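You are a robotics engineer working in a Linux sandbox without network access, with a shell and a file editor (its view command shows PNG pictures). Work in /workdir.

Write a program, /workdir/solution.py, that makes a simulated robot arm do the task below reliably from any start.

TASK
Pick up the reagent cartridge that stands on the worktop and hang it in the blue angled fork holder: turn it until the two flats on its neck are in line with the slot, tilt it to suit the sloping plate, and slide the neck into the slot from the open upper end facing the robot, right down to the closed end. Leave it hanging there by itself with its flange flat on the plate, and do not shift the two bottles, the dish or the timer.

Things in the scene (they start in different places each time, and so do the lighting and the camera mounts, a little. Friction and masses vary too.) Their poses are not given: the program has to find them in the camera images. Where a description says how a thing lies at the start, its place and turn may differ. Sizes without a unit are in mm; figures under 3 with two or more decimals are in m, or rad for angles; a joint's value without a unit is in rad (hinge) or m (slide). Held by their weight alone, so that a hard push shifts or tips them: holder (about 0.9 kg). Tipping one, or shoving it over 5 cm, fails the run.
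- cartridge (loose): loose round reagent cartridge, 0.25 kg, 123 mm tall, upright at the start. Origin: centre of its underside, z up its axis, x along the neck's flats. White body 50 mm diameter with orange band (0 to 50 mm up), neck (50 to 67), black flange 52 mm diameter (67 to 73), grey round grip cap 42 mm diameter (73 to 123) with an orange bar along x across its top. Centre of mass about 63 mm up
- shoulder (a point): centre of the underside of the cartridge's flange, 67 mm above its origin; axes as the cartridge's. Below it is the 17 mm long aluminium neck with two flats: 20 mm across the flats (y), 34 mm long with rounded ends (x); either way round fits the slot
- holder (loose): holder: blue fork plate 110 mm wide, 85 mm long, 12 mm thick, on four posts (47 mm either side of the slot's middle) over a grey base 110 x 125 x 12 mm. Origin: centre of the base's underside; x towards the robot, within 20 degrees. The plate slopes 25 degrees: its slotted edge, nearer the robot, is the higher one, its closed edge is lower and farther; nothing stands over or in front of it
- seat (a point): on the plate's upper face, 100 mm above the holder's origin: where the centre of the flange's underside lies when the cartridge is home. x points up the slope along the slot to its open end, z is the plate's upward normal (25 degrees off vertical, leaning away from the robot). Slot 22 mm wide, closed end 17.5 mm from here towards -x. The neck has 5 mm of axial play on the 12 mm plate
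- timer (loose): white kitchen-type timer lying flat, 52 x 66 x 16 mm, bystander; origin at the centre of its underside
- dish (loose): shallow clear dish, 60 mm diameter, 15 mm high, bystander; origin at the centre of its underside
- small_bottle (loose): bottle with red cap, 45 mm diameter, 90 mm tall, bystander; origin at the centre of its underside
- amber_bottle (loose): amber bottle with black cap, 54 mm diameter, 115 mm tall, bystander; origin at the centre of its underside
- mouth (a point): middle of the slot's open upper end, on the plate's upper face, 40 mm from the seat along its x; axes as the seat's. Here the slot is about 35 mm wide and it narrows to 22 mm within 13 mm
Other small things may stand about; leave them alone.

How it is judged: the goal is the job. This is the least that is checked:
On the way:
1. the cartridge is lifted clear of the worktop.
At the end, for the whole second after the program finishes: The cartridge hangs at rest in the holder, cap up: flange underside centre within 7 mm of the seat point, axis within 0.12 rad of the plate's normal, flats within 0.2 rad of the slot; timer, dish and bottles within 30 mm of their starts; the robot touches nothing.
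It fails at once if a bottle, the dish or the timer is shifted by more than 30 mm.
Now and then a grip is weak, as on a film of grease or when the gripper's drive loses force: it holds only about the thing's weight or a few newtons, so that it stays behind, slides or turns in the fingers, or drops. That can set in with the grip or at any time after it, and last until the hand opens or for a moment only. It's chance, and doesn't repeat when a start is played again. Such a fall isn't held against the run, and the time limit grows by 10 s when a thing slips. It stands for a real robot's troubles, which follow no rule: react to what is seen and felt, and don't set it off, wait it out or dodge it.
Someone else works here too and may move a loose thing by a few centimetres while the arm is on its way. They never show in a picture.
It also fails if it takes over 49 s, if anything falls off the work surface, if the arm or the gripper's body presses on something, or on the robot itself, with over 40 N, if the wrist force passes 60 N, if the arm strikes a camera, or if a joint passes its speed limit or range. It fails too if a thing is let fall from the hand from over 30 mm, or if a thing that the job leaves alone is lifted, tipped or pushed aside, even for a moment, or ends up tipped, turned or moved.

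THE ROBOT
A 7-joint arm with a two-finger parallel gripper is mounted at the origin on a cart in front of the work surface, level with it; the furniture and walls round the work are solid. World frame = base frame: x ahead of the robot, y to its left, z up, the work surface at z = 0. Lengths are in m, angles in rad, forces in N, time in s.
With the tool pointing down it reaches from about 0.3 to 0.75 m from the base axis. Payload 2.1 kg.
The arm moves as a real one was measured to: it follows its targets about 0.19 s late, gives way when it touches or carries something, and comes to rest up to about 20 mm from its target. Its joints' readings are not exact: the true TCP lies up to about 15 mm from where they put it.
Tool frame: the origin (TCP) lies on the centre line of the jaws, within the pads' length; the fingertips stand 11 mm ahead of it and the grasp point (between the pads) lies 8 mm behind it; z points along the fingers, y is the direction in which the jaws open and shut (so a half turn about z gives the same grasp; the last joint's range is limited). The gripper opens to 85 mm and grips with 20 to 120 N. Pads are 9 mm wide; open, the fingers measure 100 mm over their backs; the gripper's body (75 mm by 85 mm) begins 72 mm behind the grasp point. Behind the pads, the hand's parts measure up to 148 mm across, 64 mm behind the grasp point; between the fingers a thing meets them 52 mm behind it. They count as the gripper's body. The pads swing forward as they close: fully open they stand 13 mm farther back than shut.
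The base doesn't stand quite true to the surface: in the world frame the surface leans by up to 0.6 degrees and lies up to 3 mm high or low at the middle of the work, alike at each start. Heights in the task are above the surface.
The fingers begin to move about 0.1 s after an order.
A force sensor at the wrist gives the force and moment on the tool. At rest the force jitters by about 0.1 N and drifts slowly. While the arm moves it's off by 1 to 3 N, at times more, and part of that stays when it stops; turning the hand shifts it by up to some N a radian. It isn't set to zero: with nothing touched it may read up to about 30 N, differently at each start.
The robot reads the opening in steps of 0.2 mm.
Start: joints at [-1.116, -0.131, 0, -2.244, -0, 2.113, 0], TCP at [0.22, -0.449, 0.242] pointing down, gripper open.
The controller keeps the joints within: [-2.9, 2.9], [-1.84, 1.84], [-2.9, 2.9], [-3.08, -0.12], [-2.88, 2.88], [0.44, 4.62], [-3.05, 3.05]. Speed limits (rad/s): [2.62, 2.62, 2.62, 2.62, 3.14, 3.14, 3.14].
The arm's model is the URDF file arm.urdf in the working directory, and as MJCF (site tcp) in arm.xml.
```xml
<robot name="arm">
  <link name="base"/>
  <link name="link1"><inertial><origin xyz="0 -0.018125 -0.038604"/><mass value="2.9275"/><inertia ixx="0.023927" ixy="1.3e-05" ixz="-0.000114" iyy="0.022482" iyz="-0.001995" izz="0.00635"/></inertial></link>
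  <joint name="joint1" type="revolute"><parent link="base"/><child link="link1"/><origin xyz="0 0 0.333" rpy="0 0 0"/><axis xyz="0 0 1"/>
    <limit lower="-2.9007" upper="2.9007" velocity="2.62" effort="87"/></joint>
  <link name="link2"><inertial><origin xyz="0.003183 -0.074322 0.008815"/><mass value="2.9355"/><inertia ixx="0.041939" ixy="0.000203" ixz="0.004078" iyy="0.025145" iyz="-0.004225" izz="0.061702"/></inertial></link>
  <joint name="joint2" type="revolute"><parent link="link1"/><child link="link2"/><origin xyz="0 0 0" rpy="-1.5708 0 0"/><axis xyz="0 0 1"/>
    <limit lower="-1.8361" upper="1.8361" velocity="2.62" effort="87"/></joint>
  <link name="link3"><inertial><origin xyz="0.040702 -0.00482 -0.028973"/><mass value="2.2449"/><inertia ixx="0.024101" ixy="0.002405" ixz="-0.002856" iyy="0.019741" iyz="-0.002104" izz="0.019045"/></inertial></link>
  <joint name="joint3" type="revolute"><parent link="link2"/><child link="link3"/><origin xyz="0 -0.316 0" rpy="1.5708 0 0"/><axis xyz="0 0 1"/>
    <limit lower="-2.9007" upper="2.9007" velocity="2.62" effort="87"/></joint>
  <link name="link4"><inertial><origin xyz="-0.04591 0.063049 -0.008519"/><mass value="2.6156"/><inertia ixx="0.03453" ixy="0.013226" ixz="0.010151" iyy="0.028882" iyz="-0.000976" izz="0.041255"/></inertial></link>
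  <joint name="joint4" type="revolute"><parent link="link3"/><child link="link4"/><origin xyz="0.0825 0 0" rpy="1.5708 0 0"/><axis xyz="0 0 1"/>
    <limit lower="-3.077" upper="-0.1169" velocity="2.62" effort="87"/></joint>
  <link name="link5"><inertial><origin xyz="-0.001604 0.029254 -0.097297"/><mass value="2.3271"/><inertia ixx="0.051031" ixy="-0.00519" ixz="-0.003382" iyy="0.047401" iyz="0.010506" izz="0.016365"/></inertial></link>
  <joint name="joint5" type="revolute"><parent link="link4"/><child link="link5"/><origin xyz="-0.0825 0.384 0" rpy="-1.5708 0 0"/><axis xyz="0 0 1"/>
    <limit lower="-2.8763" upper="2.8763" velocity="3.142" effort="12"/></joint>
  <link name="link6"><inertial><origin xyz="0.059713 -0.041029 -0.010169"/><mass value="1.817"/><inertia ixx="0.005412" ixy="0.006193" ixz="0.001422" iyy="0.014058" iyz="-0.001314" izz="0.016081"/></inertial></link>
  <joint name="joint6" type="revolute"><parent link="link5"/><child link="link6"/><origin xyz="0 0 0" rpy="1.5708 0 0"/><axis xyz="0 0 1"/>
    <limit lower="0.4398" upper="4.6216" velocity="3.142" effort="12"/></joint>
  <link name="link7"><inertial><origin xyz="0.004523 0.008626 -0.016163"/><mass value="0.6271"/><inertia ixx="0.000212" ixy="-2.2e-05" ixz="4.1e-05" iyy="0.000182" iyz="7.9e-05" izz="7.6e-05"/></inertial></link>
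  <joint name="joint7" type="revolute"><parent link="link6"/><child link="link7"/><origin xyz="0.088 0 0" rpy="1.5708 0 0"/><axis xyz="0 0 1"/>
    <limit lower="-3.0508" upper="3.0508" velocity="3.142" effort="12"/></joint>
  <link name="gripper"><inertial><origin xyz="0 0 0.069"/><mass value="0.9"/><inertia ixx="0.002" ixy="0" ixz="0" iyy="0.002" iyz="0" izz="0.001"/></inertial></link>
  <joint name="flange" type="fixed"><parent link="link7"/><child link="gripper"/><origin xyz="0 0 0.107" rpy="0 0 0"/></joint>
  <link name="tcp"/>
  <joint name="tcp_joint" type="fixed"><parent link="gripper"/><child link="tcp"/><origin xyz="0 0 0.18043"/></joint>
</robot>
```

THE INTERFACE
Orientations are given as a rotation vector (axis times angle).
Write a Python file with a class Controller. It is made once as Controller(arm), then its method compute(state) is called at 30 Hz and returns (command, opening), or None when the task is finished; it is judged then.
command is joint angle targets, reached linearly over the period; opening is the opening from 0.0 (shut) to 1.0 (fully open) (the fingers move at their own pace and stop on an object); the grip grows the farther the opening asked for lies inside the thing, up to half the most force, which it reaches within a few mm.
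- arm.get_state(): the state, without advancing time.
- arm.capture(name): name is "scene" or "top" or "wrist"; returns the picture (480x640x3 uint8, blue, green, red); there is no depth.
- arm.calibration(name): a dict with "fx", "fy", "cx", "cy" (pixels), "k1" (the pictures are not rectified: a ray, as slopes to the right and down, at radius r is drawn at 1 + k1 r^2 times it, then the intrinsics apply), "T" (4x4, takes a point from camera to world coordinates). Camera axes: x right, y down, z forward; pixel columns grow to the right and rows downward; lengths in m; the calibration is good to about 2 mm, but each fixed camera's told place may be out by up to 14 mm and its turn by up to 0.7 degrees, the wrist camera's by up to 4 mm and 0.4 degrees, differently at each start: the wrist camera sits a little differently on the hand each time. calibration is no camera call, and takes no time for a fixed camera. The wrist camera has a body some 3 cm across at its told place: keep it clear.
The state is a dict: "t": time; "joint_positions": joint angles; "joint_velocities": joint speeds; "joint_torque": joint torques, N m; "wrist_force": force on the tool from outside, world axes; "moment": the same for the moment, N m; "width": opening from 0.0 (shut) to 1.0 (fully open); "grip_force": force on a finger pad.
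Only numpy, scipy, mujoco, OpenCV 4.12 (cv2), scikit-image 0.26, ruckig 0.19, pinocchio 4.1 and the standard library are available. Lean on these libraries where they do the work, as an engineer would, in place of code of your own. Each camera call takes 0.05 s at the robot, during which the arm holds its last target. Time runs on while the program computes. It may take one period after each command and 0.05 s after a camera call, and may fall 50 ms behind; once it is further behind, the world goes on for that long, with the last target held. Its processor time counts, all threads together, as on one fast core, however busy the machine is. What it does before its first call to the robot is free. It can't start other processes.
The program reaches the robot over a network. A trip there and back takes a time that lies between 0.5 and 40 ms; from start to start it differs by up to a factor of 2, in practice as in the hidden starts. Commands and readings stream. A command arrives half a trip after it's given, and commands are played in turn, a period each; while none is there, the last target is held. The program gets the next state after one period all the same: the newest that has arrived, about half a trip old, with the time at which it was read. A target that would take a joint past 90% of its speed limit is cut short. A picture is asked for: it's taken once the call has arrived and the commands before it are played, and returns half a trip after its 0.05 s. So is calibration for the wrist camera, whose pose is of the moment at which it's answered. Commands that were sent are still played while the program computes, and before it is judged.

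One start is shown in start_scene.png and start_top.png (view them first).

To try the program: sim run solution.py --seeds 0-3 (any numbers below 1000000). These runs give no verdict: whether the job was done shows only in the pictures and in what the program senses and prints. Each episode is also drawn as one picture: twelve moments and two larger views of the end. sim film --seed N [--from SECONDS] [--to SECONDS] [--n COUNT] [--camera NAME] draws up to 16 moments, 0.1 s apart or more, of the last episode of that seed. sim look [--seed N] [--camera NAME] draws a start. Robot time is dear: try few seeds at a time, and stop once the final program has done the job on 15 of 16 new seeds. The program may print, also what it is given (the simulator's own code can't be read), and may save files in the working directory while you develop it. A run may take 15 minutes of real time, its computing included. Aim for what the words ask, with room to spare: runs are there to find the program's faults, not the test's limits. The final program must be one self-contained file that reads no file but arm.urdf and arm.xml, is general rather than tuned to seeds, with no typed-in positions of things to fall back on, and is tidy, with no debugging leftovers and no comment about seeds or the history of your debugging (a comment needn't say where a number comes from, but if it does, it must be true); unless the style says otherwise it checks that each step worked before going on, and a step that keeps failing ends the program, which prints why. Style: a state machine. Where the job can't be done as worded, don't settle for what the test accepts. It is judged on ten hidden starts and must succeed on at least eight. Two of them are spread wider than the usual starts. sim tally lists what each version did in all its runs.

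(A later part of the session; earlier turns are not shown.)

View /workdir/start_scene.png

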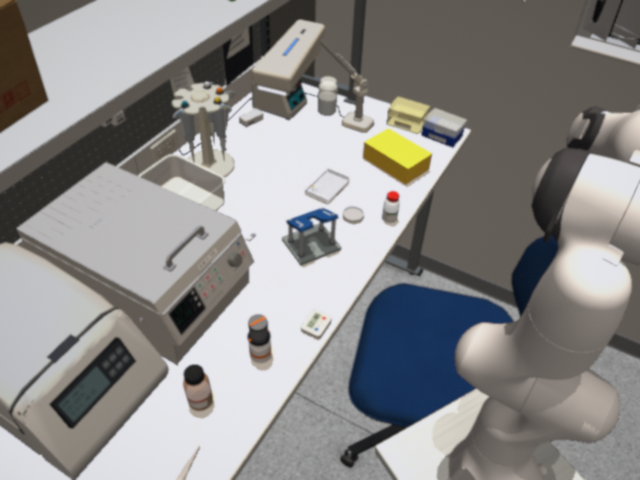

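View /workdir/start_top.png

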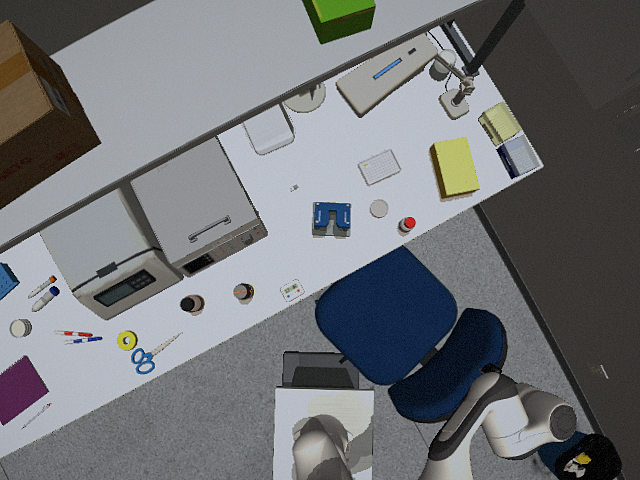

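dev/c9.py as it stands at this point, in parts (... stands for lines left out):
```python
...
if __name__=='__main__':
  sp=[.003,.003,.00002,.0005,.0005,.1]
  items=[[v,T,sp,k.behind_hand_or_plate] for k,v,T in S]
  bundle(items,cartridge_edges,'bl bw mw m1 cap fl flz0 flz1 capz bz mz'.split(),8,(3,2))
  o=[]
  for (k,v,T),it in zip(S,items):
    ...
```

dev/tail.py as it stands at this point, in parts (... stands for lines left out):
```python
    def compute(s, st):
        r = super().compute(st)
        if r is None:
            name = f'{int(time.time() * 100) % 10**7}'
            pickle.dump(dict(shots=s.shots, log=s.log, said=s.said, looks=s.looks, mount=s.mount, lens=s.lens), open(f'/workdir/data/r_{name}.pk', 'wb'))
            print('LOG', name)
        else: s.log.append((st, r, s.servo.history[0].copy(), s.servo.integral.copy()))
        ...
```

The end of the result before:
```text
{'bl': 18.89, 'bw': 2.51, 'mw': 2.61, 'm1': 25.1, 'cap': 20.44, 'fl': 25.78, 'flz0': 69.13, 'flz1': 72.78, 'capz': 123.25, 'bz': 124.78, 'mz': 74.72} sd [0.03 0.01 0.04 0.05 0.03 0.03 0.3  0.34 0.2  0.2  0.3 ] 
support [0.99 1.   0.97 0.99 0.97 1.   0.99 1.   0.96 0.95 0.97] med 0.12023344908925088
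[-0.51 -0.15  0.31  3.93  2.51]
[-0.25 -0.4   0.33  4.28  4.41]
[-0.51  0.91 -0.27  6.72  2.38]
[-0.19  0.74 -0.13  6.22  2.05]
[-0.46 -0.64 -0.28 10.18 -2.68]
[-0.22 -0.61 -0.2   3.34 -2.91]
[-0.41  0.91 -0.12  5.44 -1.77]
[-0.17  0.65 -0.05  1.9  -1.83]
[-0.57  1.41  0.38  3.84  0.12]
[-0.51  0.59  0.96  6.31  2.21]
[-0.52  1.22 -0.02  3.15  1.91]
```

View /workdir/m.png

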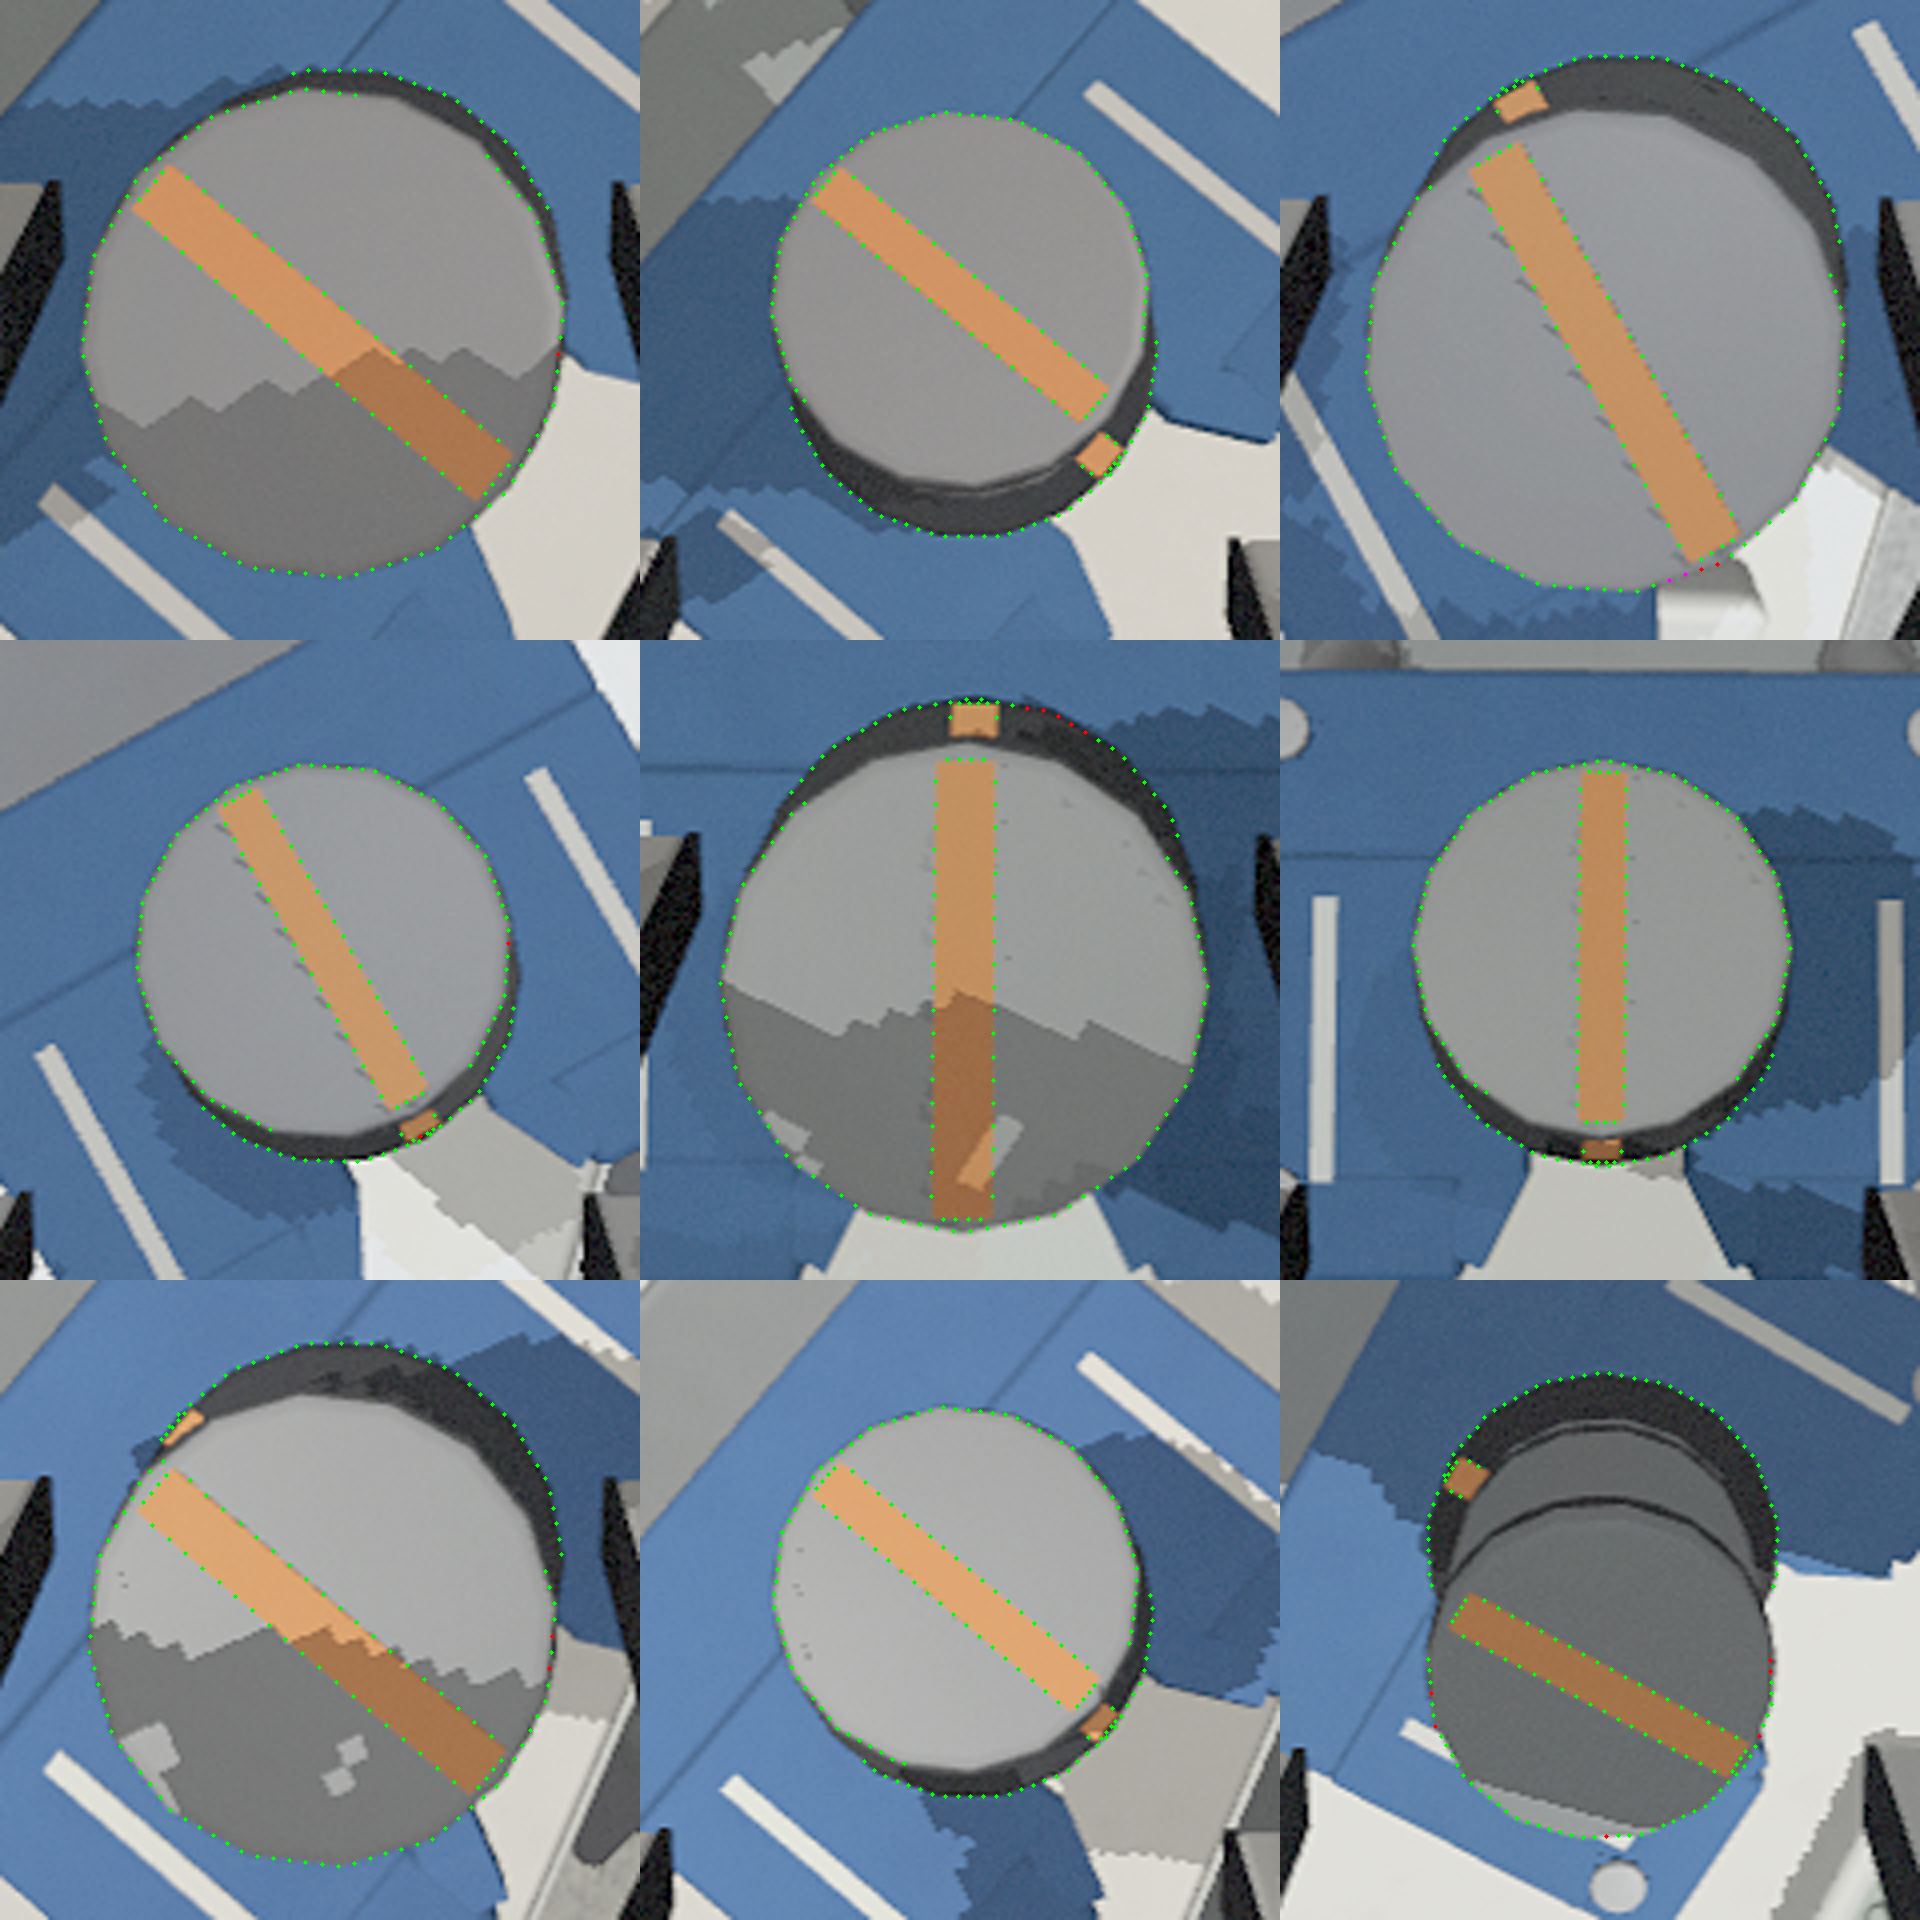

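```bash
cd /workdir; python - <<'E'
exec(open('dev/sub.py').read())
sub('dev/part_vis.py',
('Fit = namedtuple("Fit", "T support count")      # support: share of the visible edge samples matched','Fit = namedtuple("Fit", "T support matched")    # the pose, and the share and places of the samples that fit'),
("    support, count = 0.0, 0\n",""),
("        count = len(edges)\n        if count < 12:\n            return Fit(T, 0.0, count)","        if len(edges) < 12:\n            return Fit(T, 0.0, edges[:0, :3])"),
("        support = np.mean(found & (np.abs(offsets - J @ step) < 1.0))\n",""),
("    return Fit(T, support, count)","    matched = found & (np.abs(offsets - J @ step) < 1.0)\n    return Fit(T, matched.mean(), edges[matched, :3])"))
sub('dev/part_ctl.py',
(("    def track_cartridge","    def find_free"),'''    def track_cartridge(self, view, guess):
        """The cartridge's pose, or None. If it isn't near `guess`, search for its bar and try
        the ways in which it can slide and swing between the fingers."""
        def fit(start):
            rough = fit_edges(view, cartridge_edges, start, [0.01] * 3 + [0.001, 0.001, 0.3], (10, 5),
                              self.behind_hand_or_plate)
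            return fit_edges(view, cartridge_edges, rough.T, [0.01] * 3 + [0.03, 0.03, 0.3], (6, 4, 2, 2),
                             self.behind_hand_or_plate)

        def merit(fit):
            return fit.support + 0.004 * np.sum(fit.matched[:, 2] < GRIP_HEIGHT) * (fit.support > 0.8)

        best = fit(guess)
        bars = [] if best.support > 0.88 else search_bars(view, guess @ pose(HEIGHT * UP), 0.12, count=2)
        for bar in bars:
            top = apply(bar, HEIGHT * UP)
            for swings in ((0,), (0.08, -0.08, 0.17, -0.17, 0.28, -0.28, 0.42, -0.42)):
                for swing, slide in product(swings, (0, 0.013, 0.028)):
                    start = pose(rotvec=swing * self.hand()[:3, 1]) @ bar
                    start[:3, 3] = view.on_plane(view.project(top[None]), top - slide * bar[:3, 2], bar[:3, 2])[0]
                    best = max(best, fit(start @ pose(-HEIGHT * UP)), key=merit)
                if merit(best) > 1.0:
                    break
            if best.support > 0.88:
                break
        self.say(f"DBG cart {best.support:.2f} {len(best.matched)} {merit(best):.2f}")
        return facing_like(best.T, guess) if best.support > 0.72 and len(best.matched) > 60 else None

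'''),
("{best.count} {best.T","{len(best.matched)} {best.T"),("best.count < 80","len(best.matched) < 60"))
s=open('dev/c9.py').read().replace("  bundle(items,cartridge_edges,'bl bw mw m1 cap fl flz0 flz1 capz bz mz'.split(),8,(3,2))","  G.update(bz=.1235,capz=.1225,flz0=.0676,flz1=.0724,mz=.0734,bl=.0191,cap=.0206,fl=.0258)\n  bundle(items,cartridge_edges,'bl bw mw m1 cap fl'.split(),8,(3,2))")
open('dev/c9.py','w').write(s)
E
python dev/c9.py
```

```text
{'bl': 19.03, 'bw': 2.53, 'mw': 2.63, 'm1': 25.26, 'cap': 20.51, 'fl': 25.88} sd [0.02 0.01 0.04 0.04 0.01 0.01] 
support [0.99 1.   0.96 0.99 0.96 1.   0.99 1.   0.97 0.96 0.97] med 0.13086669899443631
[-0.49 -0.24  0.5   4.07  2.45]
[-0.34 -0.33  0.27  3.33  4.65]
[-0.44  0.84 -0.17  7.29  2.71]
[-0.28  0.76 -0.1   6.1   2.11]
[-0.35 -0.66 -0.12 10.29 -2.55]
[-0.32 -0.61 -0.1   3.98 -2.97]
[-0.38  0.82 -0.19  6.47 -1.72]
[-0.26  0.68 -0.04  2.25 -1.8 ]
[-0.33  0.97 -0.29  1.93  0.97]
[-0.45  0.08  0.25  9.98  3.01]
[-0.3   0.74 -0.74  2.45  2.9 ]
```

```bash
cd /workdir; cat > solution.py <<'E'
"""Hang the reagent cartridge in the angled fork holder.

The top camera finds the cartridge and the holder roughly. From there the wrist camera does the
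work: edge models of the finger pads, the cartridge and the fork plate are fitted to its pictures.
The cartridge is gripped so that the camera sees it and the plate together, which frees the
insertion from errors in the joint readings and in the camera's mount.

Poses are 4x4 matrices; units are m, rad, N and s.
"""
from collections import Counter, deque, namedtuple
from itertools import product

import cv2
import mujoco
import numpy as np
from scipy.spatial.transform import Rotation

DT = 1 / 30
UP = np.array([0.0, 0.0, 1.0])

# The cartridge and the holder
HEIGHT = 0.123
SHOULDER = 0.067
CAP_RADIUS = 0.021
FLANGE_RADIUS = 0.026
WEIGHT = 2.45
SLOPE = np.radians(25)
SEAT_HEIGHT = 0.100
PLATE_THICKNESS = 0.012

# The hand
STROKE = 0.085
GAP_OPEN = 0.058                # narrow, so that the fingers pass close neighbours
GAP_GRIP = 0.030
FIRM_GRIP = 15.0                # least force on a pad that counts as a sound grip
GRIP_HEIGHT = 0.102             # where the hand's centre line crosses the cartridge's axis
GRIP_DEPTH = 0.010              # how far behind the TCP that crossing lies
PITCHES = np.radians([20, 23])  # of the hand from the cartridge's axis, about the jaws' direction
TURNS = np.radians(np.arange(-50, 51, 10))      # of the hand from the slot's direction
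CLEAR_OF_CAP = (0.02, 0, -0.05)                 # the open hand's way out, in the tool frame
HAND_CORNERS = np.array([(x, y, z) for dx, dy, z in ((0.012, 0.074, -0.072), (0.038, 0.043, -0.080))
                         for x in (-dx, dx) for y in (-dy, dy)])

# The way from the worktop to the seat
LOOK_HEIGHT = 0.23              # of the TCP, for the first look at the cartridge
HOVER_RISE = 0.055              # of the hand above its grasp, with the fingertips just over the cap
CARRY_CLEARANCE = 0.140         # of the cartridge's underside: above the bottles and the holder
STANDOFF, GATE, INSIDE = 0.082, 0.064, 0.030    # the shoulder's stations up the slope from the seat
MID_PLAY = 0.0025               # the shoulder's height over the plate that centres the neck's play
REACH_MARGIN = 0.035            # for the top camera's error and for the holder being moved
TOUCH_FORCE = 3.5               # stops a slow move in the slot
BUMP_FORCE = 6.5                # stops a faster move, when the sensor is noisier


E
python - <<'E'
exec(open('/workdir/dev/sub.py').read())
import shutil
shutil.copy('dev/part_arm.py','/tmp/a.py');shutil.copy('dev/part_vis.py','/tmp/v.py')
sub('/tmp/a.py',
("    P = dict(ff=0.95, fb=0.75, e0=0.0007, ki=3.5, v0=0.002, tau=0.1, kp=0.7, kr=0.0)\n","    PROPORTIONAL_GAIN = 0.7\n    INTEGRAL_GAIN = 3.5\n"),
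(("    def command(","        self.history.append"),"    def command(self, reference, q):\n"),
(("        error = self.history[0]","        return np.clip(target"),'''        # A moving joint is helped over its friction along its motion, a resting one towards its reference.
        error = np.clip(self.history[0] - q, -0.01, 0.01)
        moving = np.tanh(velocity / 0.002)
        self.push += (np.tanh(error / 0.0007) - self.push) * DT / 0.1
        friction = self.FRICTION * (0.95 * moving + 0.75 * (1 - np.abs(moving)) * self.push)

        calm = 1 / (1 + (np.abs(velocity).max() / 0.3) ** 2)
        self.integral += DT * calm * self.INTEGRAL_GAIN * stiffness @ error
        self.integral = np.clip(self.integral, -2 * self.FRICTION, 2 * self.FRICTION)
        torque = (damping @ velocity + mass @ acceleration + friction + self.integral
                  + flange[2] * self.UNCOMPENSATED_WEIGHT + tcp[2] * self.load)
        target = now + np.linalg.solve(stiffness, torque) + self.PROPORTIONAL_GAIN * error
'''),
("# ---------------------------------------------------------------- arm\n",'''def tilt(T):
    return np.arccos(np.clip(T[2, 2], -1, 1))


HAND_DOWN = pose(rotvec=(np.pi, 0, 0))
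HALF_TURN = pose(rotvec=np.pi * UP)
AT_SHOULDER = pose(SHOULDER * UP)


def seat_pose(position, yaw):
    return pose(position, yaw * UP) @ pose(rotvec=(0, -SLOPE, 0))


def grasp_pose(turn, pitch):
    """The hand's pose in the cartridge's frame: turned from the bar, and pitched away from the camera's side."""
    return pose(GRIP_HEIGHT * UP, turn * UP) @ pose(rotvec=(0, pitch, 0)) @ HAND_DOWN @ pose(GRIP_DEPTH * UP)


def facing_like(T, other):
    """Of the cartridge's two alike poses, the one whose x axis agrees with `other`."""
    return T if T[:3, 0] @ other[:3, 0] >= 0 else T @ HALF_TURN


def standing_like(T, stand):
    """`stand` turned about its axis to face the way T does."""
    return stand @ pose(rotvec=heading((inverse(stand) @ T)[:, 0]) * UP)


# ---------------------------------------------------------------- arm
'''))
sub('/tmp/v.py',
("        DBG[:] = [edges, pixels, normals, offsets, found, offsets - J @ step, J]\n",""),
("; DBG.append(score.max())",""),("    DBG.append(best_score)\n",""),
(("def seat_pose","def search_plate"),""),
(("DBG=[]","def behind_plate"),'''
def plate_edges(eye):
    """The fork plate's outline, stripes and screw heads, in the seat's frame."""
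    back, front, side, slot, closed = -0.0453, 0.0421, 0.055, 0.011, -0.0175
    outer = [(front, -0.021), (front, -side), (back, -side), (back, side), (front, side), (front, 0.021)]
    inner = [(0.025, slot), (closed, slot), (closed, -slot), (0.025, -slot)]
    parts = []
    for corners, rounding in ((outer, 0.00265), (inner, 0.0021)):
        for a, b in zip(corners, corners[1:]):
            a, b = np.array([*a, 0]), np.array([*b, 0])
            outward = np.cross(UP, b - a) / np.linalg.norm(b - a)
            # The outline grazes a wall's rounded upper edge, or its lower one if the wall faces the eye.
            sight = np.array([(eye - a) @ outward, eye[2]])
            sideways, upward = np.array([sight[1], -sight[0]]) / np.linalg.norm(sight)
            level = rounding - 0.0125 if sight[0] > 0 else -rounding
            shift = rounding * (sideways - 1) * outward + (level + rounding * upward) * UP
            parts.append(line(a + shift, b + shift, outward, BLUE, 0.0031))
    ring = np.linspace(0, 2 * np.pi, 12, endpoint=False)
    for sign in (-1, 1):
        parts.append(rectangle(-0.01195, 0.02825, sign * 0.04 - 0.00158, sign * 0.04 + 0.00158, 0, -1, BLUE))
        parts += [arc((x, sign * 0.047, 0.00115), 0.00443, ring, -1, BLUE) for x in (-0.03573, 0.0302)]
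    return np.vstack(parts)


def cartridge_edges(eye):
    """The cartridge's bar, cap rim, flange, flange marks and band, as seen from above its cap."""
    angles = np.radians(np.arange(2, 360, 4))
    offset = np.hypot(*eye[:2])
    ahead = offset * np.cos(angles - heading(eye))      # how far out the eye lies in each direction
    wall_seen = ahead > FLANGE_RADIUS
    band_seen = ahead > FLANGE_RADIUS + offset / 4
    top = np.vstack([rectangle(-0.01903, 0.01903, -0.00253, 0.00253, 0.1235, 1, ORANGE),
                     arc((0, 0, 0.1225), 0.02051, angles[ahead < 0.6 * CAP_RADIUS], 1, CONTRAST, 16)])
    flange = np.vstack([arc((0, 0, 0.0676), 0.02588, angles[wall_seen], 1, DARK, 18),
                        arc((0, 0, 0.0724), 0.02588, angles[~wall_seen], 1, DARK, 18),
                        rectangle(0.0205, 0.0253, -0.0026, 0.0026, 0.0734, 1, ORANGE),
                        rectangle(-0.0253, -0.0205, -0.0026, 0.0026, 0.0734, 1, ORANGE)])
    band = np.vstack([arc((0, 0, 0.0185), 0.0251, angles[band_seen], 1, ORANGE, 18),
                      arc((0, 0, 0.0295), 0.0251, angles[band_seen], -1, ORANGE, 18)])
    flange = flange[~behind_cylinder(flange[:, :3], eye, CAP_RADIUS + 0.0005, 0.075, HEIGHT - 0.001)]
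    band = band[~behind_cylinder(band[:, :3], eye, FLANGE_RADIUS + 0.001, SHOULDER, SHOULDER + 0.006)]
    return np.vstack([top, flange, band])


def pad_edges(_eye):
    """The outlines of both finger pads, fully open, in the tool frame."""
    x, base, tip = 0.0044, -0.0464, -0.002
    parts = []
    for sign in (-1, 1):
        inner, outer = sign * STROKE / 2, sign * (STROKE / 2 + 0.0014)
        parts += [line((x, inner, base), (x, inner, tip), (1, 0, 0), DARK),
                  line((-x, outer, base), (-x, outer, tip), (0, sign, 0), DARK),
                  line((-x, inner, tip), (x, inner, tip), (0, 0, 1), DARK, 0.001),
                  line((-x, outer, base), (x, outer, base), (0, sign, 0), DARK, 0.001),
                  line((-x, inner, tip), (-x, outer, tip), (0, 0, 1), DARK, 0.001)]
    return np.vstack(parts)


def behind_cartridge(points, eye):
    """Which points (cartridge frame) the cartridge may hide from an eye above it."""
    return (behind_cylinder(points, eye, CAP_RADIUS + 0.002, 0, HEIGHT)
            | behind_cylinder(points, eye, FLANGE_RADIUS + 0.001, SHOULDER, SHOULDER + 0.007)
            | behind_cylinder(points, eye, FLANGE_RADIUS, 0, 0.05))


'''),
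("half_size, allowed=None, count=3)","half_size, count, allowed=None)"),
("(half_gap / 0.0425) ** 2","(2 * half_gap / STROKE) ** 2"),
("        blown_out = colours[:, 10:].mean((1, 2)) > colours[:, :10, 2].mean(1)\n        scores.append((orange[:, :2].min(1) - np.abs(orange[:, 2:]).max(1)) * np.where(blown_out, 0.5, 1))",
 "        on_white = colours[:, 10:].mean((1, 2)) > colours[:, :10, 2].mean(1)\n        scores.append((orange[:, :2].min(1) - np.abs(orange[:, 2:]).max(1)) * np.where(on_white, 0.5, 1))"),
("    along = np.linspace(-0.015, 0.015, 10)\n","    # Ten samples on the bar, which should be orange, and ten on either side, which should be grey\n    along = np.linspace(-0.015, 0.015, 10)\n"),
("    best, best_score = None, 0.25","    best, best_score = None, 0.3"),
)
ctl='''

# ---------------------------------------------------------------- the state machine

class Failure(Exception):
    """The job can't go on."""


class Diversion(Exception):
    """Leave the current state at once for another."""

    def __init__(self, state, reason):
        super().__init__(reason)
        self.state = state


class Controller:
    """Each state is a generator that yields once per control period and returns the next state.

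    calibrate > survey > approach > straddle > close > lift > carry > line_up > enter > slide_home
    > release is the straight way; the states after those recover from a step that didn't work.
    """

    MAX_VISITS = {"survey": 3}
    DEFAULT_MAX_VISITS = 5

    def __init__(self, arm):
        cv2.setNumThreads(1)
        self.arm = arm
        self.kinematics = Kinematics()
        self.machine = self.run()
        self.state = self.servo = self.reference = None
        self.gap = STROKE
        self.parked = None                  # the hand's pose at the start, out of the top camera's way
        self.lens = self.mount = None       # the wrist camera's calibration and its pose on the hand
        self.sighted = None                 # the cartridge's place according to the top camera
        self.obstacles = None               # what the top camera shows around it
        self.cartridge = self.seat = None   # poses in the world, as last seen
        self.stand = None                   # the cartridge's pose when it was picked up
        self.grasp = None                   # the hand's planned pose in the cartridge's frame
        self.grip = None                    # the cartridge's measured pose in the hand while it is held

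    def compute(self, state):
        self.state = state
        if self.servo is None:
            self.reference = np.array(state["joint_positions"])
            self.servo = Servo(self.kinematics, self.reference)
        try:
            next(self.machine)
        except StopIteration:
            return None
        return self.servo.command(self.reference, self.state["joint_positions"]), self.gap / STROKE

    def run(self):
        visits = Counter()
        step = self.calibrate
        try:
            while step:
                name = step.__name__
                visits[name] += 1
                if visits[name] > self.MAX_VISITS.get(name, self.DEFAULT_MAX_VISITS):
                    raise Failure(f"too many tries at '{name}'")
                self.say(name)
                try:
                    step = yield from step()
                except Diversion as diversion:
                    self.say(diversion)
                    step = diversion.state
            self.say("done: the cartridge hangs in the holder")
        except Failure as failure:
            self.say(f"giving up: {failure}")

    def say(self, text):
        print(f"{self.state['t']:5.1f} s  {text}")

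    # ------------------------------------------------------------ states: the straight way

    def calibrate(self):
        """Correct the wrist camera's told mount so that the open pads appear where they are."""
        self.parked = self.hand()
        self.lens = self.arm.calibration("wrist")
        told = inverse(self.parked) @ self.lens["T"]
        view = View(self.arm.capture("wrist"), self.lens, told)
        fits = [fit_edges(view, pad_edges, pose((x, y, 0)), [0.004] * 3 + [0.003] * 3, (10, 6, 3, 2))
                for x, y in product((-0.002, 0.002), repeat=2)]
        best = max(fits, key=lambda fit: fit.support)
        yield
        if best.support < 0.5:
            raise Diversion(self.calibrate, "the wrist camera doesn't show the pads")
        self.mount = inverse(best.T) @ told
        return self.survey

    def survey(self):
        """Find the cartridge, its neighbours and the holder with the top camera."""
        view = View(self.arm.capture("top"), self.arm.calibration("top"))
        below = view.T[:3, 3] * [1, 1, 0]
        cartridges = search_bars(view, pose(below + HEIGHT * UP), 0.65, 1, in_reach)
        self.seat = search_plate(view, below + SEAT_HEIGHT * UP, 0.6, in_reach)
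        yield
        if not cartridges or self.seat is None:
            raise Diversion(self.survey, "the top camera doesn't show both an upright cartridge and the holder")
        self.cartridge = cartridges[0]
        self.sighted = self.cartridge[:3, 3].copy()
        self.obstacles = find_obstacles(view, self.sighted)
        return self.approach

    def approach(self):
        """Look at the cartridge from well above, clear of the fingers, then hover over its cap."""
        self.gap = GAP_OPEN
        self.plan_grasp()
        yaw = heading(self.over_cartridge(0)[:, 0])
        yield from self.travel(pose(self.cartridge[:3, 3] + LOOK_HEIGHT * UP, yaw * UP) @ pose((0.025, 0, 0)) @ HAND_DOWN)
        if not self.find_free_cartridge() or tilt(self.cartridge) > SLOPE / 2:
            raise Diversion(self.stand_back, "no upright cartridge under the hand")
        self.plan_grasp()
        yield from self.travel(self.over_cartridge(HOVER_RISE), straight=True)
        return self.straddle

    def straddle(self):
        """Line up just over the cap, then bring the fingers down on either side of it."""
        lowered = False
        for _ in range(7):
            if not self.find_free_cartridge():
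                raise Diversion(self.withdraw, "lost sight of the cartridge")
            off = (inverse(self.cartridge) @ self.hand() - self.grasp)[:3, 3]
            aside = np.linalg.norm(off[:2])
            if aside < 0.002 and abs(off[2]) < 0.003:
                return self.close
            if aside > 0.008 and off[2] < HOVER_RISE - 0.015:
                raise Diversion(self.withdraw, "the cartridge is not between the fingers")
            lowered = lowered or aside < 0.004 or off[2] < HOVER_RISE - 0.015
            if not (yield from self.move(self.over_cartridge(0 if lowered else HOVER_RISE), 0.1, BUMP_FORCE)):
                raise Diversion(self.withdraw, "the fingers met something")
        raise Diversion(self.withdraw, "not lined up with the cap")

    def close(self):
        """Close gently on the cap; check the width and the force."""
        while self.gap > GAP_GRIP:
            self.gap = max(GAP_GRIP, self.gap - 0.07 * DT)
            yield
        yield from self.wait_for_fingers()
        if abs(self.width() - 2 * CAP_RADIUS) > 0.005 or self.state["grip_force"] < FIRM_GRIP:
            raise Diversion(self.let_go, f"no sound grip: {self.width() * 1000:.0f} mm, {self.state['grip_force']:.0f} N")
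        self.grip = inverse(self.hand()) @ self.cartridge
        self.servo.load = WEIGHT
        if tilt(self.cartridge) > SLOPE / 2:
            self.measure()
            return self.slide_home
        self.stand = self.cartridge
        return self.lift

    def lift(self):
        """Raise the cartridge a little, see that it came along, then raise it clear of its neighbours."""
        start = self.hand()
        for height in (0.02, CARRY_CLEARANCE):
            if not (yield from self.move(pose(height * UP) @ start, 0.16, least_grip=FIRM_GRIP)):
                raise Diversion(self.put_down, "the grip has gone weak")
            self.check_grip(self.look(), max_slide=0.007, max_swing=0.1)
        return self.carry

    def carry(self):
        """Take the cartridge, tilted and turned to suit the slot, to a place high in front of the holder."""
        yield from self.travel(self.at_carry_height(self.hand_at(STANDOFF)), straight=True)
        view = self.look()
        self.check_grip(view)
        if not self.find_seat(view):
            raise Diversion(self.carry, "the holder isn't in sight")
        if self.solve_afresh(self.hand_at(0, 0)) is None:
            raise Diversion(self.put_down, "the seat is out of reach with this grip")
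        if np.linalg.norm((self.hand_at(STANDOFF) - self.hand())[:2, 3]) > 0.03:
            raise Diversion(self.carry, "the holder is not where it was seen")
        return self.line_up

    def line_up(self):
        """Come down in front of the slot and centre the neck on it."""
        station = STANDOFF
        for _ in range(6):
            if not (yield from self.move(self.hand_at(station), 0.09, BUMP_FORCE)):
                raise Diversion(self.back_out, "met something in front of the slot")
            x, y, z, lean, twist = self.measure()
            if abs(x - GATE) < 0.004 and abs(y) < 0.002 and abs(z - MID_PLAY) < 0.001 and max(lean, abs(twist)) < 0.025:
                return self.enter
            station = GATE if np.hypot(y, z - MID_PLAY) < 0.006 and lean < 0.06 else STANDOFF
        raise Diversion(self.put_down, "the neck won't stay in line with the slot")

    def enter(self):
        """Slide the neck through the mouth until the flange is well over the plate."""
        for station in ((GATE + INSIDE) / 2, INSIDE):
            yield from self.move(self.hand_at(station), 0.025, TOUCH_FORCE)
            x, y, z, *_ = self.measure()
            if x > station + 0.006 or abs(y) > 0.005 or abs(z - MID_PLAY) > 0.005:
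                raise Diversion(self.back_out, "the cartridge caught at the mouth")
        return self.slide_home

    def slide_home(self):
        """Slide down to the closed end and lay the flange on the plate."""
        if self.offsets()[0] > 0.008:
            yield from self.move(self.hand_at(0.003, 0.002), 0.03, TOUCH_FORCE)
            if self.measure()[0] > 0.008:
                raise Diversion(self.slide_home, "the neck drags in the slot")
        yield from self.move(self.hand_at(-0.001, 0), 0.008, TOUCH_FORCE)
        x, _, z, lean, _ = self.measure()
        if x > 0.001 or z > 0.002 or lean > 0.05:
            raise Diversion(self.slide_home, "not home yet")
        return self.release

    def release(self):
        """Open, draw the fingers clear and see that the cartridge hangs in its seat."""
        yield from self.open_hand()
        yield from self.move(self.hand() @ pose(CLEAR_OF_CAP), 0.1)
        if not self.find_free_cartridge() or not self.find_seat(self.look()):
            raise Failure("can't see the cartridge in the holder after letting go")
        x, y, z, lean, twist = self.offsets()
        self.say(f"flange at ({x * 1000:.1f}, {y * 1000:.1f}, {z * 1000:.1f}) mm from the seat, "
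                 f"lean {lean:.3f} rad, twist {twist:.3f} rad")
        if x > 0.002 or np.hypot(y, z) > 0.004 or lean > 0.07:
            raise Diversion(self.straddle, "it doesn't hang at the closed end")
        return None

    # ------------------------------------------------------------ states: recovery

    def back_out(self):
        """Withdraw up the slope to try the slot again."""
        yield from self.leave_slot()
        self.measure()
        return self.line_up

    def put_down(self):
        """Stand the cartridge back where it came from, to take a new grip."""
        if np.linalg.norm((self.cartridge - self.stand)[:2, 3]) > 0.04:
            if self.offsets()[2] < 0.03:
                if not (yield from self.leave_slot()):
                    raise Failure("the cartridge is stuck in the mouth of the slot")
                yield from self.move(self.at_carry_height(self.hand()), 0.12)
            yield from self.travel(self.at_carry_height(self.stand @ self.grasp), straight=True)
        touched = False
        for _ in range(5):
            self.check_grip(self.look(), max_slide=np.inf, max_swing=np.inf)
            rise = self.cartridge[2, 3] - self.stand[2, 3]
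            if rise < (0.008 if touched else 0.002) and tilt(inverse(self.stand) @ self.cartridge) < 0.15:
                return self.let_go
            target = pose((0.012 if rise > 0.03 else -0.001) * UP) @ standing_like(self.cartridge, self.stand)
            touched = not (yield from self.move(target @ inverse(self.grip), 0.13 if rise > 0.03 else 0.04, BUMP_FORCE))
        raise Failure("can't stand the cartridge on the worktop")

    def let_go(self):
        yield from self.open_hand()
        return self.straddle

    def withdraw(self):
        """Raise the empty hand and look for the cartridge again."""
        yield from self.move(self.hand() @ pose(CLEAR_OF_CAP), 0.1)
        return self.straddle if tilt(self.cartridge) > SLOPE / 2 else self.approach

    def dropped(self):
        """The fingers have closed on nothing: see where the cartridge has ended up."""
        last = self.hand() @ self.grip
        self.hold_still()
        yield from self.open_hand()
        yield from self.settle()
        if self.find_free_cartridge() and np.hypot(*self.offsets()[1:3]) < 0.006 and self.offsets()[0] < GATE:
            return self.release
        self.cartridge = standing_like(last, self.stand)
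        self.cartridge[:2, 3] = last[:2, 3]
        yield from self.rise()
        if not in_reach(self.cartridge[:3, 3]) or not self.find_free_cartridge():
            return self.stand_back
        return self.approach

    def stand_back(self):
        """Get out of the top camera's way."""
        yield from self.rise()
        yield from self.travel(self.parked)
        return self.survey

    # ------------------------------------------------------------ seeing

    def look(self):
        image = self.arm.capture("wrist")
        self.state = self.arm.get_state()
        return View(image, self.lens, self.hand() @ self.mount)

    def cover(self, behind, T):
        """A test for the points that the hand, or a thing at T, hides from the wrist camera."""
        to_hand, to_thing, half_gap = inverse(self.hand()), inverse(T), self.width() / 2
        eye = apply(to_thing @ self.hand(), self.mount[:3, 3])
        return lambda points: (behind_fingers(apply(to_hand, points), self.mount[:3, 3], half_gap)
                               | behind(apply(to_thing, points), eye))

    def track_cartridge(self, view, guess):
        """The cartridge's pose, or None. If it isn't near `guess`, search for its bar and try
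        the ways in which it can slide and swing between the fingers."""
        hidden = self.cover(behind_plate, self.seat)

        def fit(start):
            rough = fit_edges(view, cartridge_edges, start, [0.01] * 3 + [0.001, 0.001, 0.3], (10, 5), hidden)
            return fit_edges(view, cartridge_edges, rough.T, [0.01] * 3 + [0.03, 0.03, 0.3], (6, 4, 2, 2), hidden)

        def merit(result):
            """The cap's top alone says little about the lean, so matches below it count extra."""
            return result.support + 0.004 * np.sum(result.matched[:, 2] < GRIP_HEIGHT) * (result.support > 0.8)

        best = fit(guess)
        for bar in search_bars(view, guess @ pose(HEIGHT * UP), 0.12, 2) if best.support < 0.88 else []:
            top, axis = apply(bar, HEIGHT * UP), bar[:3, 2]
            for swings in ((0,), (0.08, -0.08, 0.17, -0.17, 0.28, -0.28, 0.42, -0.42)):
                for swing, slide in product(swings, (0, 0.013, 0.028)):
                    start = pose(rotvec=swing * self.hand()[:3, 1]) @ bar
                    start[:3, 3] = view.on_plane(view.project(top[None]), top - slide * axis, axis)[0]
                    best = max(best, fit(start @ pose(-HEIGHT * UP)), key=merit)
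                if merit(best) > 1.0:
                    break
            if best.support > 0.88:
                break
        return facing_like(best.T, guess) if best.support > 0.72 and len(best.matched) > 60 else None

    def find_free_cartridge(self):
        found = self.track_cartridge(self.look(), self.cartridge)
        if found is not None:
            self.cartridge = found
        return found is not None

    def check_grip(self, view, max_slide=0.02, max_swing=0.2):
        """Measure the cartridge's pose in the hand; get a new grip if it has slid or swung too far."""
        found = self.track_cartridge(view, self.hand() @ self.grip)
        if found is None:
            raise Failure("can't make out the cartridge in the hand")
        self.cartridge, self.grip = found, inverse(self.hand()) @ found
        slip = self.grasp @ self.grip
        slide = GRIP_HEIGHT - apply(slip, GRIP_HEIGHT * UP)[2]
        if slide > max_slide or tilt(slip) > max_swing:
            x, y, z, *_ = self.offsets()
            hanging = x < INSIDE + 0.005 and np.hypot(y, z) < 0.01
            raise Diversion(self.release if hanging else self.put_down,
                            f"the cartridge has slid {slide * 1000:.0f} mm and swung {tilt(slip):.2f} rad in the fingers")

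    def find_seat(self, view):
        hidden = self.cover(behind_cartridge, self.cartridge)
        spread = [0.02] * 3 + [0.06, 0.06, 0.2]
        best = fit_edges(view, plate_edges, self.seat, spread, (8, 5, 3, 2), hidden)
        start = search_plate(view, self.seat[:3, 3], 0.1, hidden=hidden) if best.support < 0.88 else None
        if start is not None:
            other = fit_edges(view, plate_edges, start, spread, (16, 12, 8, 5, 3, 2), hidden)
            best = max(best, other, key=lambda fit: fit.support)
        seen = best.support > 0.65 and len(best.matched) > 60
        if seen:
            self.seat = best.T
        return seen

    def offsets(self):
        """The shoulder's x, y, z in the seat's frame, the axis' lean and the flats' twist."""
        T = inverse(self.seat) @ self.cartridge @ AT_SHOULDER
        return (*T[:3, 3], tilt(T), wrap(heading(T[:, 0]), np.pi))

    def measure(self):
        """The offsets, from one picture of the held cartridge and the plate."""
        view = self.look()
        self.check_grip(view)
        if not self.find_seat(view):
            raise Failure("can't make out the holder")
        return self.offsets()

    # ------------------------------------------------------------ planning

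    def plan_grasp(self):
        """Choose the hand's turn and pitch on the round cap.

        Pitched, the hand stands nearly upright in the sloping holder, which the arm could not
        always reach otherwise, and the camera looks straight down on cartridge and plate. Of the
        grasps that reach the seat, take one that keeps clear of the cartridge's neighbours and
        needs little turning of the last joint.
        """
        centre = self.cartridge[:3, 3]
        # Where the two cameras disagree, either the cartridge was moved or the top camera is off.
        small, bulky = (np.vstack([points - centre[:2], points - self.sighted[:2]]) for points in self.obstacles)
        home = self.seat @ inverse(AT_SHOULDER)
        farther = pose(REACH_MARGIN * home[:3, 3] * [1, 1, 0] / np.hypot(*home[:2, 3])) @ home
        options = []
        for pitch, turn in product(PITCHES, TURNS):
            cost = abs(turn) / 2 + 10 * (pitch - PITCHES[0])
            end = self.solve_afresh(farther @ grasp_pose(turn, pitch))
            if end is None:
                cost += 4
                end = self.solve_afresh(home @ grasp_pose(turn, pitch))
            if end is None or abs(end[6]) > 2.8:
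                continue
            for grasp in (grasp_pose(turn, pitch), grasp_pose(turn + np.pi, pitch)):
                hand = self.cartridge @ grasp
                q = self.solve_afresh(hand)
                if q is None or max(q[5], abs(q[6])) > 2.85:    # the wrist's singularity and its limit
                    continue
                across, along = np.abs(small @ hand[:2, :2]).T
                finger_room = np.hypot(np.maximum(across - 0.018, 0), np.maximum(along - 0.05, 0)).min(initial=0.02)
                corners = (apply(hand, HAND_CORNERS) - centre)[:, :2]
                crowding = np.maximum(1 - np.linalg.norm(bulky - corners[:, None], axis=2) / 0.03, 0).sum()
                turning = abs(q[6] - self.reference[6]) + 2 * abs(end[6] - q[6])
                options.append((cost + 100 * (0.02 - finger_room) + 0.1 * crowding
                                + 2 * max(q[5] - 2.5, 0) + 0.2 * turning, grasp))
        if not options:
            raise Failure("no grasp reaches both the cartridge and the seat")
        self.grasp = min(options, key=lambda option: option[0])[1]

    def over_cartridge(self, rise):
        return self.cartridge @ pose(rise * UP) @ self.grasp

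    def hand_at(self, x, z=MID_PLAY):
        """The hand's pose that puts the held cartridge's shoulder at (x, 0, z) in the seat's frame."""
        poses = [self.seat @ pose((x, 0, z)) @ half @ inverse(self.grip @ AT_SHOULDER) for half in (np.eye(4), HALF_TURN)]
        return max(poses, key=lambda T: T[:3, 0] @ self.seat[:3, 0])

    def at_carry_height(self, hand):
        return pose((self.stand[2, 3] + CARRY_CLEARANCE - (hand @ self.grip)[2, 3]) * UP) @ hand

    def solve_afresh(self, target):
        """Joint angles for target in the arm's elbow-up posture, or None."""
        azimuth = heading(target[:3, 3])
        posture = np.r_[azimuth, 0.1, 0, -2.0, 0, 2.1, wrap(azimuth - heading(target[:, 0]))]
        return self.kinematics.solve(target, posture)

    def joints_for(self, target, near=None):
        q = self.solve_afresh(target) if near is None else self.kinematics.solve(target, near)
        if q is None:
            raise Failure(f"{np.round(target[:3, 3], 3)} is out of the arm's reach")
        return q

    # ------------------------------------------------------------ moving

    def hand(self):
        return self.kinematics.forward(self.state["joint_positions"])

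    def width(self):
        return self.state["width"] * STROKE

    def tick(self):
        yield
        if self.grip is not None and self.width() < 2 * CAP_RADIUS - 0.007:
            raise Diversion(self.dropped, "the cartridge has left the fingers")

    def hold_still(self):
        self.reference = self.state["joint_positions"] + 0.05 * self.state["joint_velocities"]
        self.servo.restart(self.reference)

    def settle(self):
        for count in range(20):
            yield from self.tick()
            error = np.linalg.norm((self.hand() - self.kinematics.forward(self.reference))[:3, 3])
            if count >= 4 and np.abs(self.state["joint_velocities"]).max() < 0.012 and (error < 0.001 or count > 10):
                return

    def travel(self, target, straight=False):
        """A long move in joint space; `straight` keeps the TCP on the line to the target."""
        first, last = self.reference, self.joints_for(target)
        start = self.kinematics.forward(first)
        duration = 0.6 + (np.abs(last - first) / [1.1, 0.6, 1, 0.8, 1, 1, 1.3]).max()
        for share in smooth(np.arange(DT, duration + DT, DT) / duration):
            q = first + share * (last - first)
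            if straight:
                T = self.kinematics.forward(q)
                T[:3, 3] = blend(start, target, share)[:3, 3]
                q = self.joints_for(T, q)
            self.reference = q
            yield from self.tick()
        yield from self.settle()

    def move(self, target, speed, limit=np.inf, least_grip=-np.inf):
        """Move straight to target. Stops and returns False if a force above `limit` opposes
        the motion or the grip falls below `least_grip`."""
        start = self.kinematics.forward(self.reference)
        way = (target - start)[:3, 3]
        duration = 0.3 + max(np.linalg.norm(way) / speed, np.linalg.norm(rotvec(inverse(start) @ target)) / 0.7)
        direction = way / max(np.linalg.norm(way), 1e-6)
        at_rest = self.state["wrist_force"]
        forces = deque([np.zeros(3)] * 3, 3)
        free = True
        for share in smooth(np.arange(DT, duration + 4 * DT, DT) / duration):
            self.reference = self.joints_for(blend(start, target, share), self.reference)
            yield from self.tick()
            forces.append(self.state["wrist_force"] - at_rest)
            if -np.mean(forces, axis=0) @ direction > limit or self.state["grip_force"] < least_grip:
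                self.hold_still()
                free = False
                break
        yield from self.settle()
        return free

    def leave_slot(self):
        way = max(STANDOFF + 0.005 - self.offsets()[0], 0.01)
        return (yield from self.move(pose(way * self.seat[:3, 0]) @ self.hand(), 0.05, BUMP_FORCE))

    def rise(self):
        """Raise the empty hand above the things on the worktop."""
        way = LOOK_HEIGHT - self.hand()[2, 3]
        if way > 0.01:
            yield from self.move(pose(way * UP) @ self.hand(), 0.15)

    def wait_for_fingers(self):
        widths = deque(maxlen=5)
        for count in range(60):
            yield
            widths.append(self.width())
            if count > 7 and np.ptp(widths) < 0.0005:
                return

    def open_hand(self):
        self.grip = None
        self.gap = GAP_OPEN
        self.servo.load = 0.0
        yield from self.wait_for_fingers()
        if self.width() < GAP_OPEN - 0.004:
            raise Failure("the fingers don't open")
'''
open('solution.py','a').write(open('/tmp/a.py').read()+'\n\n'+open('/tmp/v.py').read()+ctl)
E
cat > dev/tail.py <<'E'


import pickle, time
np.set_printoptions(precision=1, suppress=True)
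_Base = Controller
FAULT = None
class _Spy:
    def __init__(s, arm, shots): s.arm, s.shots = arm, shots
    def get_state(s): return s.arm.get_state()
    def calibration(s, n):
        c = s.arm.calibration(n); s.shots.append(('cal' + n, c)); return c
    def capture(s, n):
        im = s.arm.capture(n); s.shots.append((n, im, s.arm.get_state())); return im
class Controller(_Base):
    def __init__(s, arm):
        s.shots, s.log, s.said, s.looks = [], [], [], []; s.fault = FAULT() if FAULT else None
        super().__init__(_Spy(arm, s.shots))
    def say(s, text):
        s.said.append((s.state['t'], str(text)))
        if not str(text).startswith('DBG'): super().say(text)
    def track_cartridge(s, v, g):
        r = super().track_cartridge(v, g); s.looks.append((len(s.shots) - 1, 'cart', r, s.seat, s.grip))
        if r is not None and s.grip is not None:
            sl = s.grasp @ inverse(s.hand()) @ r; s.say(f"DBG grip {(apply(sl, GRIP_HEIGHT * UP) - GRIP_HEIGHT * UP) * 1e3} {np.degrees(rotvec(sl))} {s.state['grip_force']:.0f}")
        return r
    def find_seat(s, v):
        r = super().find_seat(v); s.looks.append((len(s.shots) - 1, 'DBG seat', s.cartridge, s.seat, s.grip))
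        s.say(f"DBG rel {np.array(s.offsets()) * 1e3} seat {s.seat[:3, 3] * 1e3}"); return r
    def compute(s, st):
        r = super().compute(st)
        if r is None:
            name = f'{int(time.time() * 100) % 10**7}'
            pickle.dump(dict(shots=s.shots, log=s.log, said=s.said, looks=s.looks, mount=s.mount, lens=s.lens), open(f'/workdir/data/r_{name}.pk', 'wb'))
            print('LOG', name)
        else:
            if s.fault: r = s.fault(s, r)
            s.log.append((st, r, s.servo.history[0].copy(), s.servo.integral.copy()))
        return r
E
echo 'cd /workdir; cat solution.py dev/tail.py > dev/full.py' > dev/build.sh
cat > dev/t1.py <<'E'
import sys,pickle,glob,time;sys.path.insert(0,'/workdir')
from solution import *
from multiprocessing import Pool
np.set_printoptions(precision=1,suppress=True,linewidth=200)
def job(f):
    d=pickle.load(open(f,'rb'));rng=np.random.default_rng(0);out=[]
    L={i:(c,s,g) for i,txt,c,s,g in d['looks'] if txt.startswith(('DBG seat','DBG rel','DBG off','DBG grip'))}
    for i,(c,s,g) in L.items():
        k=Controller(None);k.mount=d['mount'];k.lens=d['lens'];k.state=d['shots'][i][2];k.seat=s;k.cartridge=c
        v=View(d['shots'][i][1],k.lens,k.hand()@k.mount);c0=k.track_cartridge(v,c)
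        if c0 is None: print('none',f,i);continue
        k.cartridge=c0
        for rep in range(4):
            if rep<2: guess=c0@pose(GRIP_HEIGHT*UP+rng.normal(0,.003 if rep else .015,3)*[1,1,1 if rep else .4],rng.normal(0,1,3)*[.025,.025,.1])@pose(-GRIP_HEIGHT*UP)
            elif g is None: continue
            else:
                H=k.hand();guess=H@pose(-.01*UP,(0,rng.uniform(-.44,.44)*(1 if rep==2 else .3),0))@pose(.01*UP)@inverse(H)@c0@pose(rng.uniform(0,.03)*UP)
            t=time.process_time();r=k.track_cartridge(v,guess);t=time.process_time()-t
            e=None if r is None else inverse(c0@AT_SHOULDER)@r@AT_SHOULDER
            out.append((0,rep,t,99 if e is None else np.linalg.norm(e[:3,3])*1e3,99 if e is None else np.degrees(np.linalg.norm(rotvec(e)))))
            if out[-1][3]>1: print(f,i,k.state['t'],out[-1])
        if np.linalg.norm((c0-s)[:2,3])<.13 and tilt(c0)>.3 and k.find_seat(v):
            s0=k.seat
            for rep in range(2):
                k.seat=pose(rng.normal(0,1,3)*([.025,.025,.008] if k.offsets()[2]>.03 else [.004]*3))@s0@pose(rotvec=rng.normal(0,1,3)*[.025,.025,.08]);t=time.process_time();ok=k.find_seat(v);e=inverse(s0)@k.seat;k.seat=s0
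                out.append((1,0,time.process_time()-t,np.linalg.norm(e[:3,3])*1e3 if ok else 99,np.degrees(np.linalg.norm(rotvec(e)))))
                if out[-1][3]>1: print(f,i,k.state['t'],out[-1])
    return out
with Pool(4) as p: O=np.array(sum(p.map(job,sorted(glob.glob('data/r_'+sys.argv[1]+'*'))),[]))
for a,b in ((0,0),(0,1),(0,2),(0,3),(1,0)):
    o=O[(O[:,0]==a)&(O[:,1]==b)];print(a,b,len(o),'bad',(o[:,3]>1).sum(),'t',o[:,2].mean(),o[:,2].max(),np.median(o[:,3:],0))
E
OMP_NUM_THREADS=1 python dev/t1.py 19
```

```text
data/r_1916541.pk 12 17.4417 (0, 3, 0.014168608000000305, np.float64(5.52107767529143), np.float64(5.917627043291896))
data/r_1916541.pk 14 20.4417 (1, 0, 0.04128112400000017, 99, np.float64(4.146700140938337))
data/r_1915825.pk 13 16.4667 (0, 3, 0.013762142000000033, np.float64(3.2938222424668466), np.float64(3.5702869981969734))
data/r_1916236.pk 8 11.2 (0, 2, 0.70336704, np.float64(2.210718756936891), np.float64(2.365884416714082))
data/r_1916236.pk 8 11.2 (0, 3, 0.02301233199999997, np.float64(3.0432475884605683), np.float64(3.2638507305037296))
data/r_1916236.pk 11 16.2833 (0, 2, 0.02263350399999986, np.float64(3.9450159610043505), np.float64(4.201814468715978))
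data/r_1916236.pk 11 16.2833 (0, 3, 0.02026049200000024, np.float64(1.8259178141505823), np.float64(1.9761355229965725))
data/r_1916236.pk 14 19.1667 (0, 2, 0.012821845999999582, np.float64(2.192487874431777), np.float64(2.366015364581726))
data/r_1916236.pk 15 20.5167 (0, 2, 0.021285643999998882, np.float64(4.846304233028724), np.float64(5.159605623527529))
0 0 53 bad 0 t 0.14065187433962267 0.9104601610000005 [0. 0.]
0 1 53 bad 0 t 0.044117622452830116 0.45903518699999957 [0. 0.]
0 2 37 bad 4 t 0.42863056945945943 0.7722522670000007 [0.1 0.1]
0 3 37 bad 4 t 0.2364687548648649 0.7123623180000003 [0.1 0. ]
1 0 72 bad 1 t 0.03250761569444443 0.08701292099999947 [0. 0.]
```

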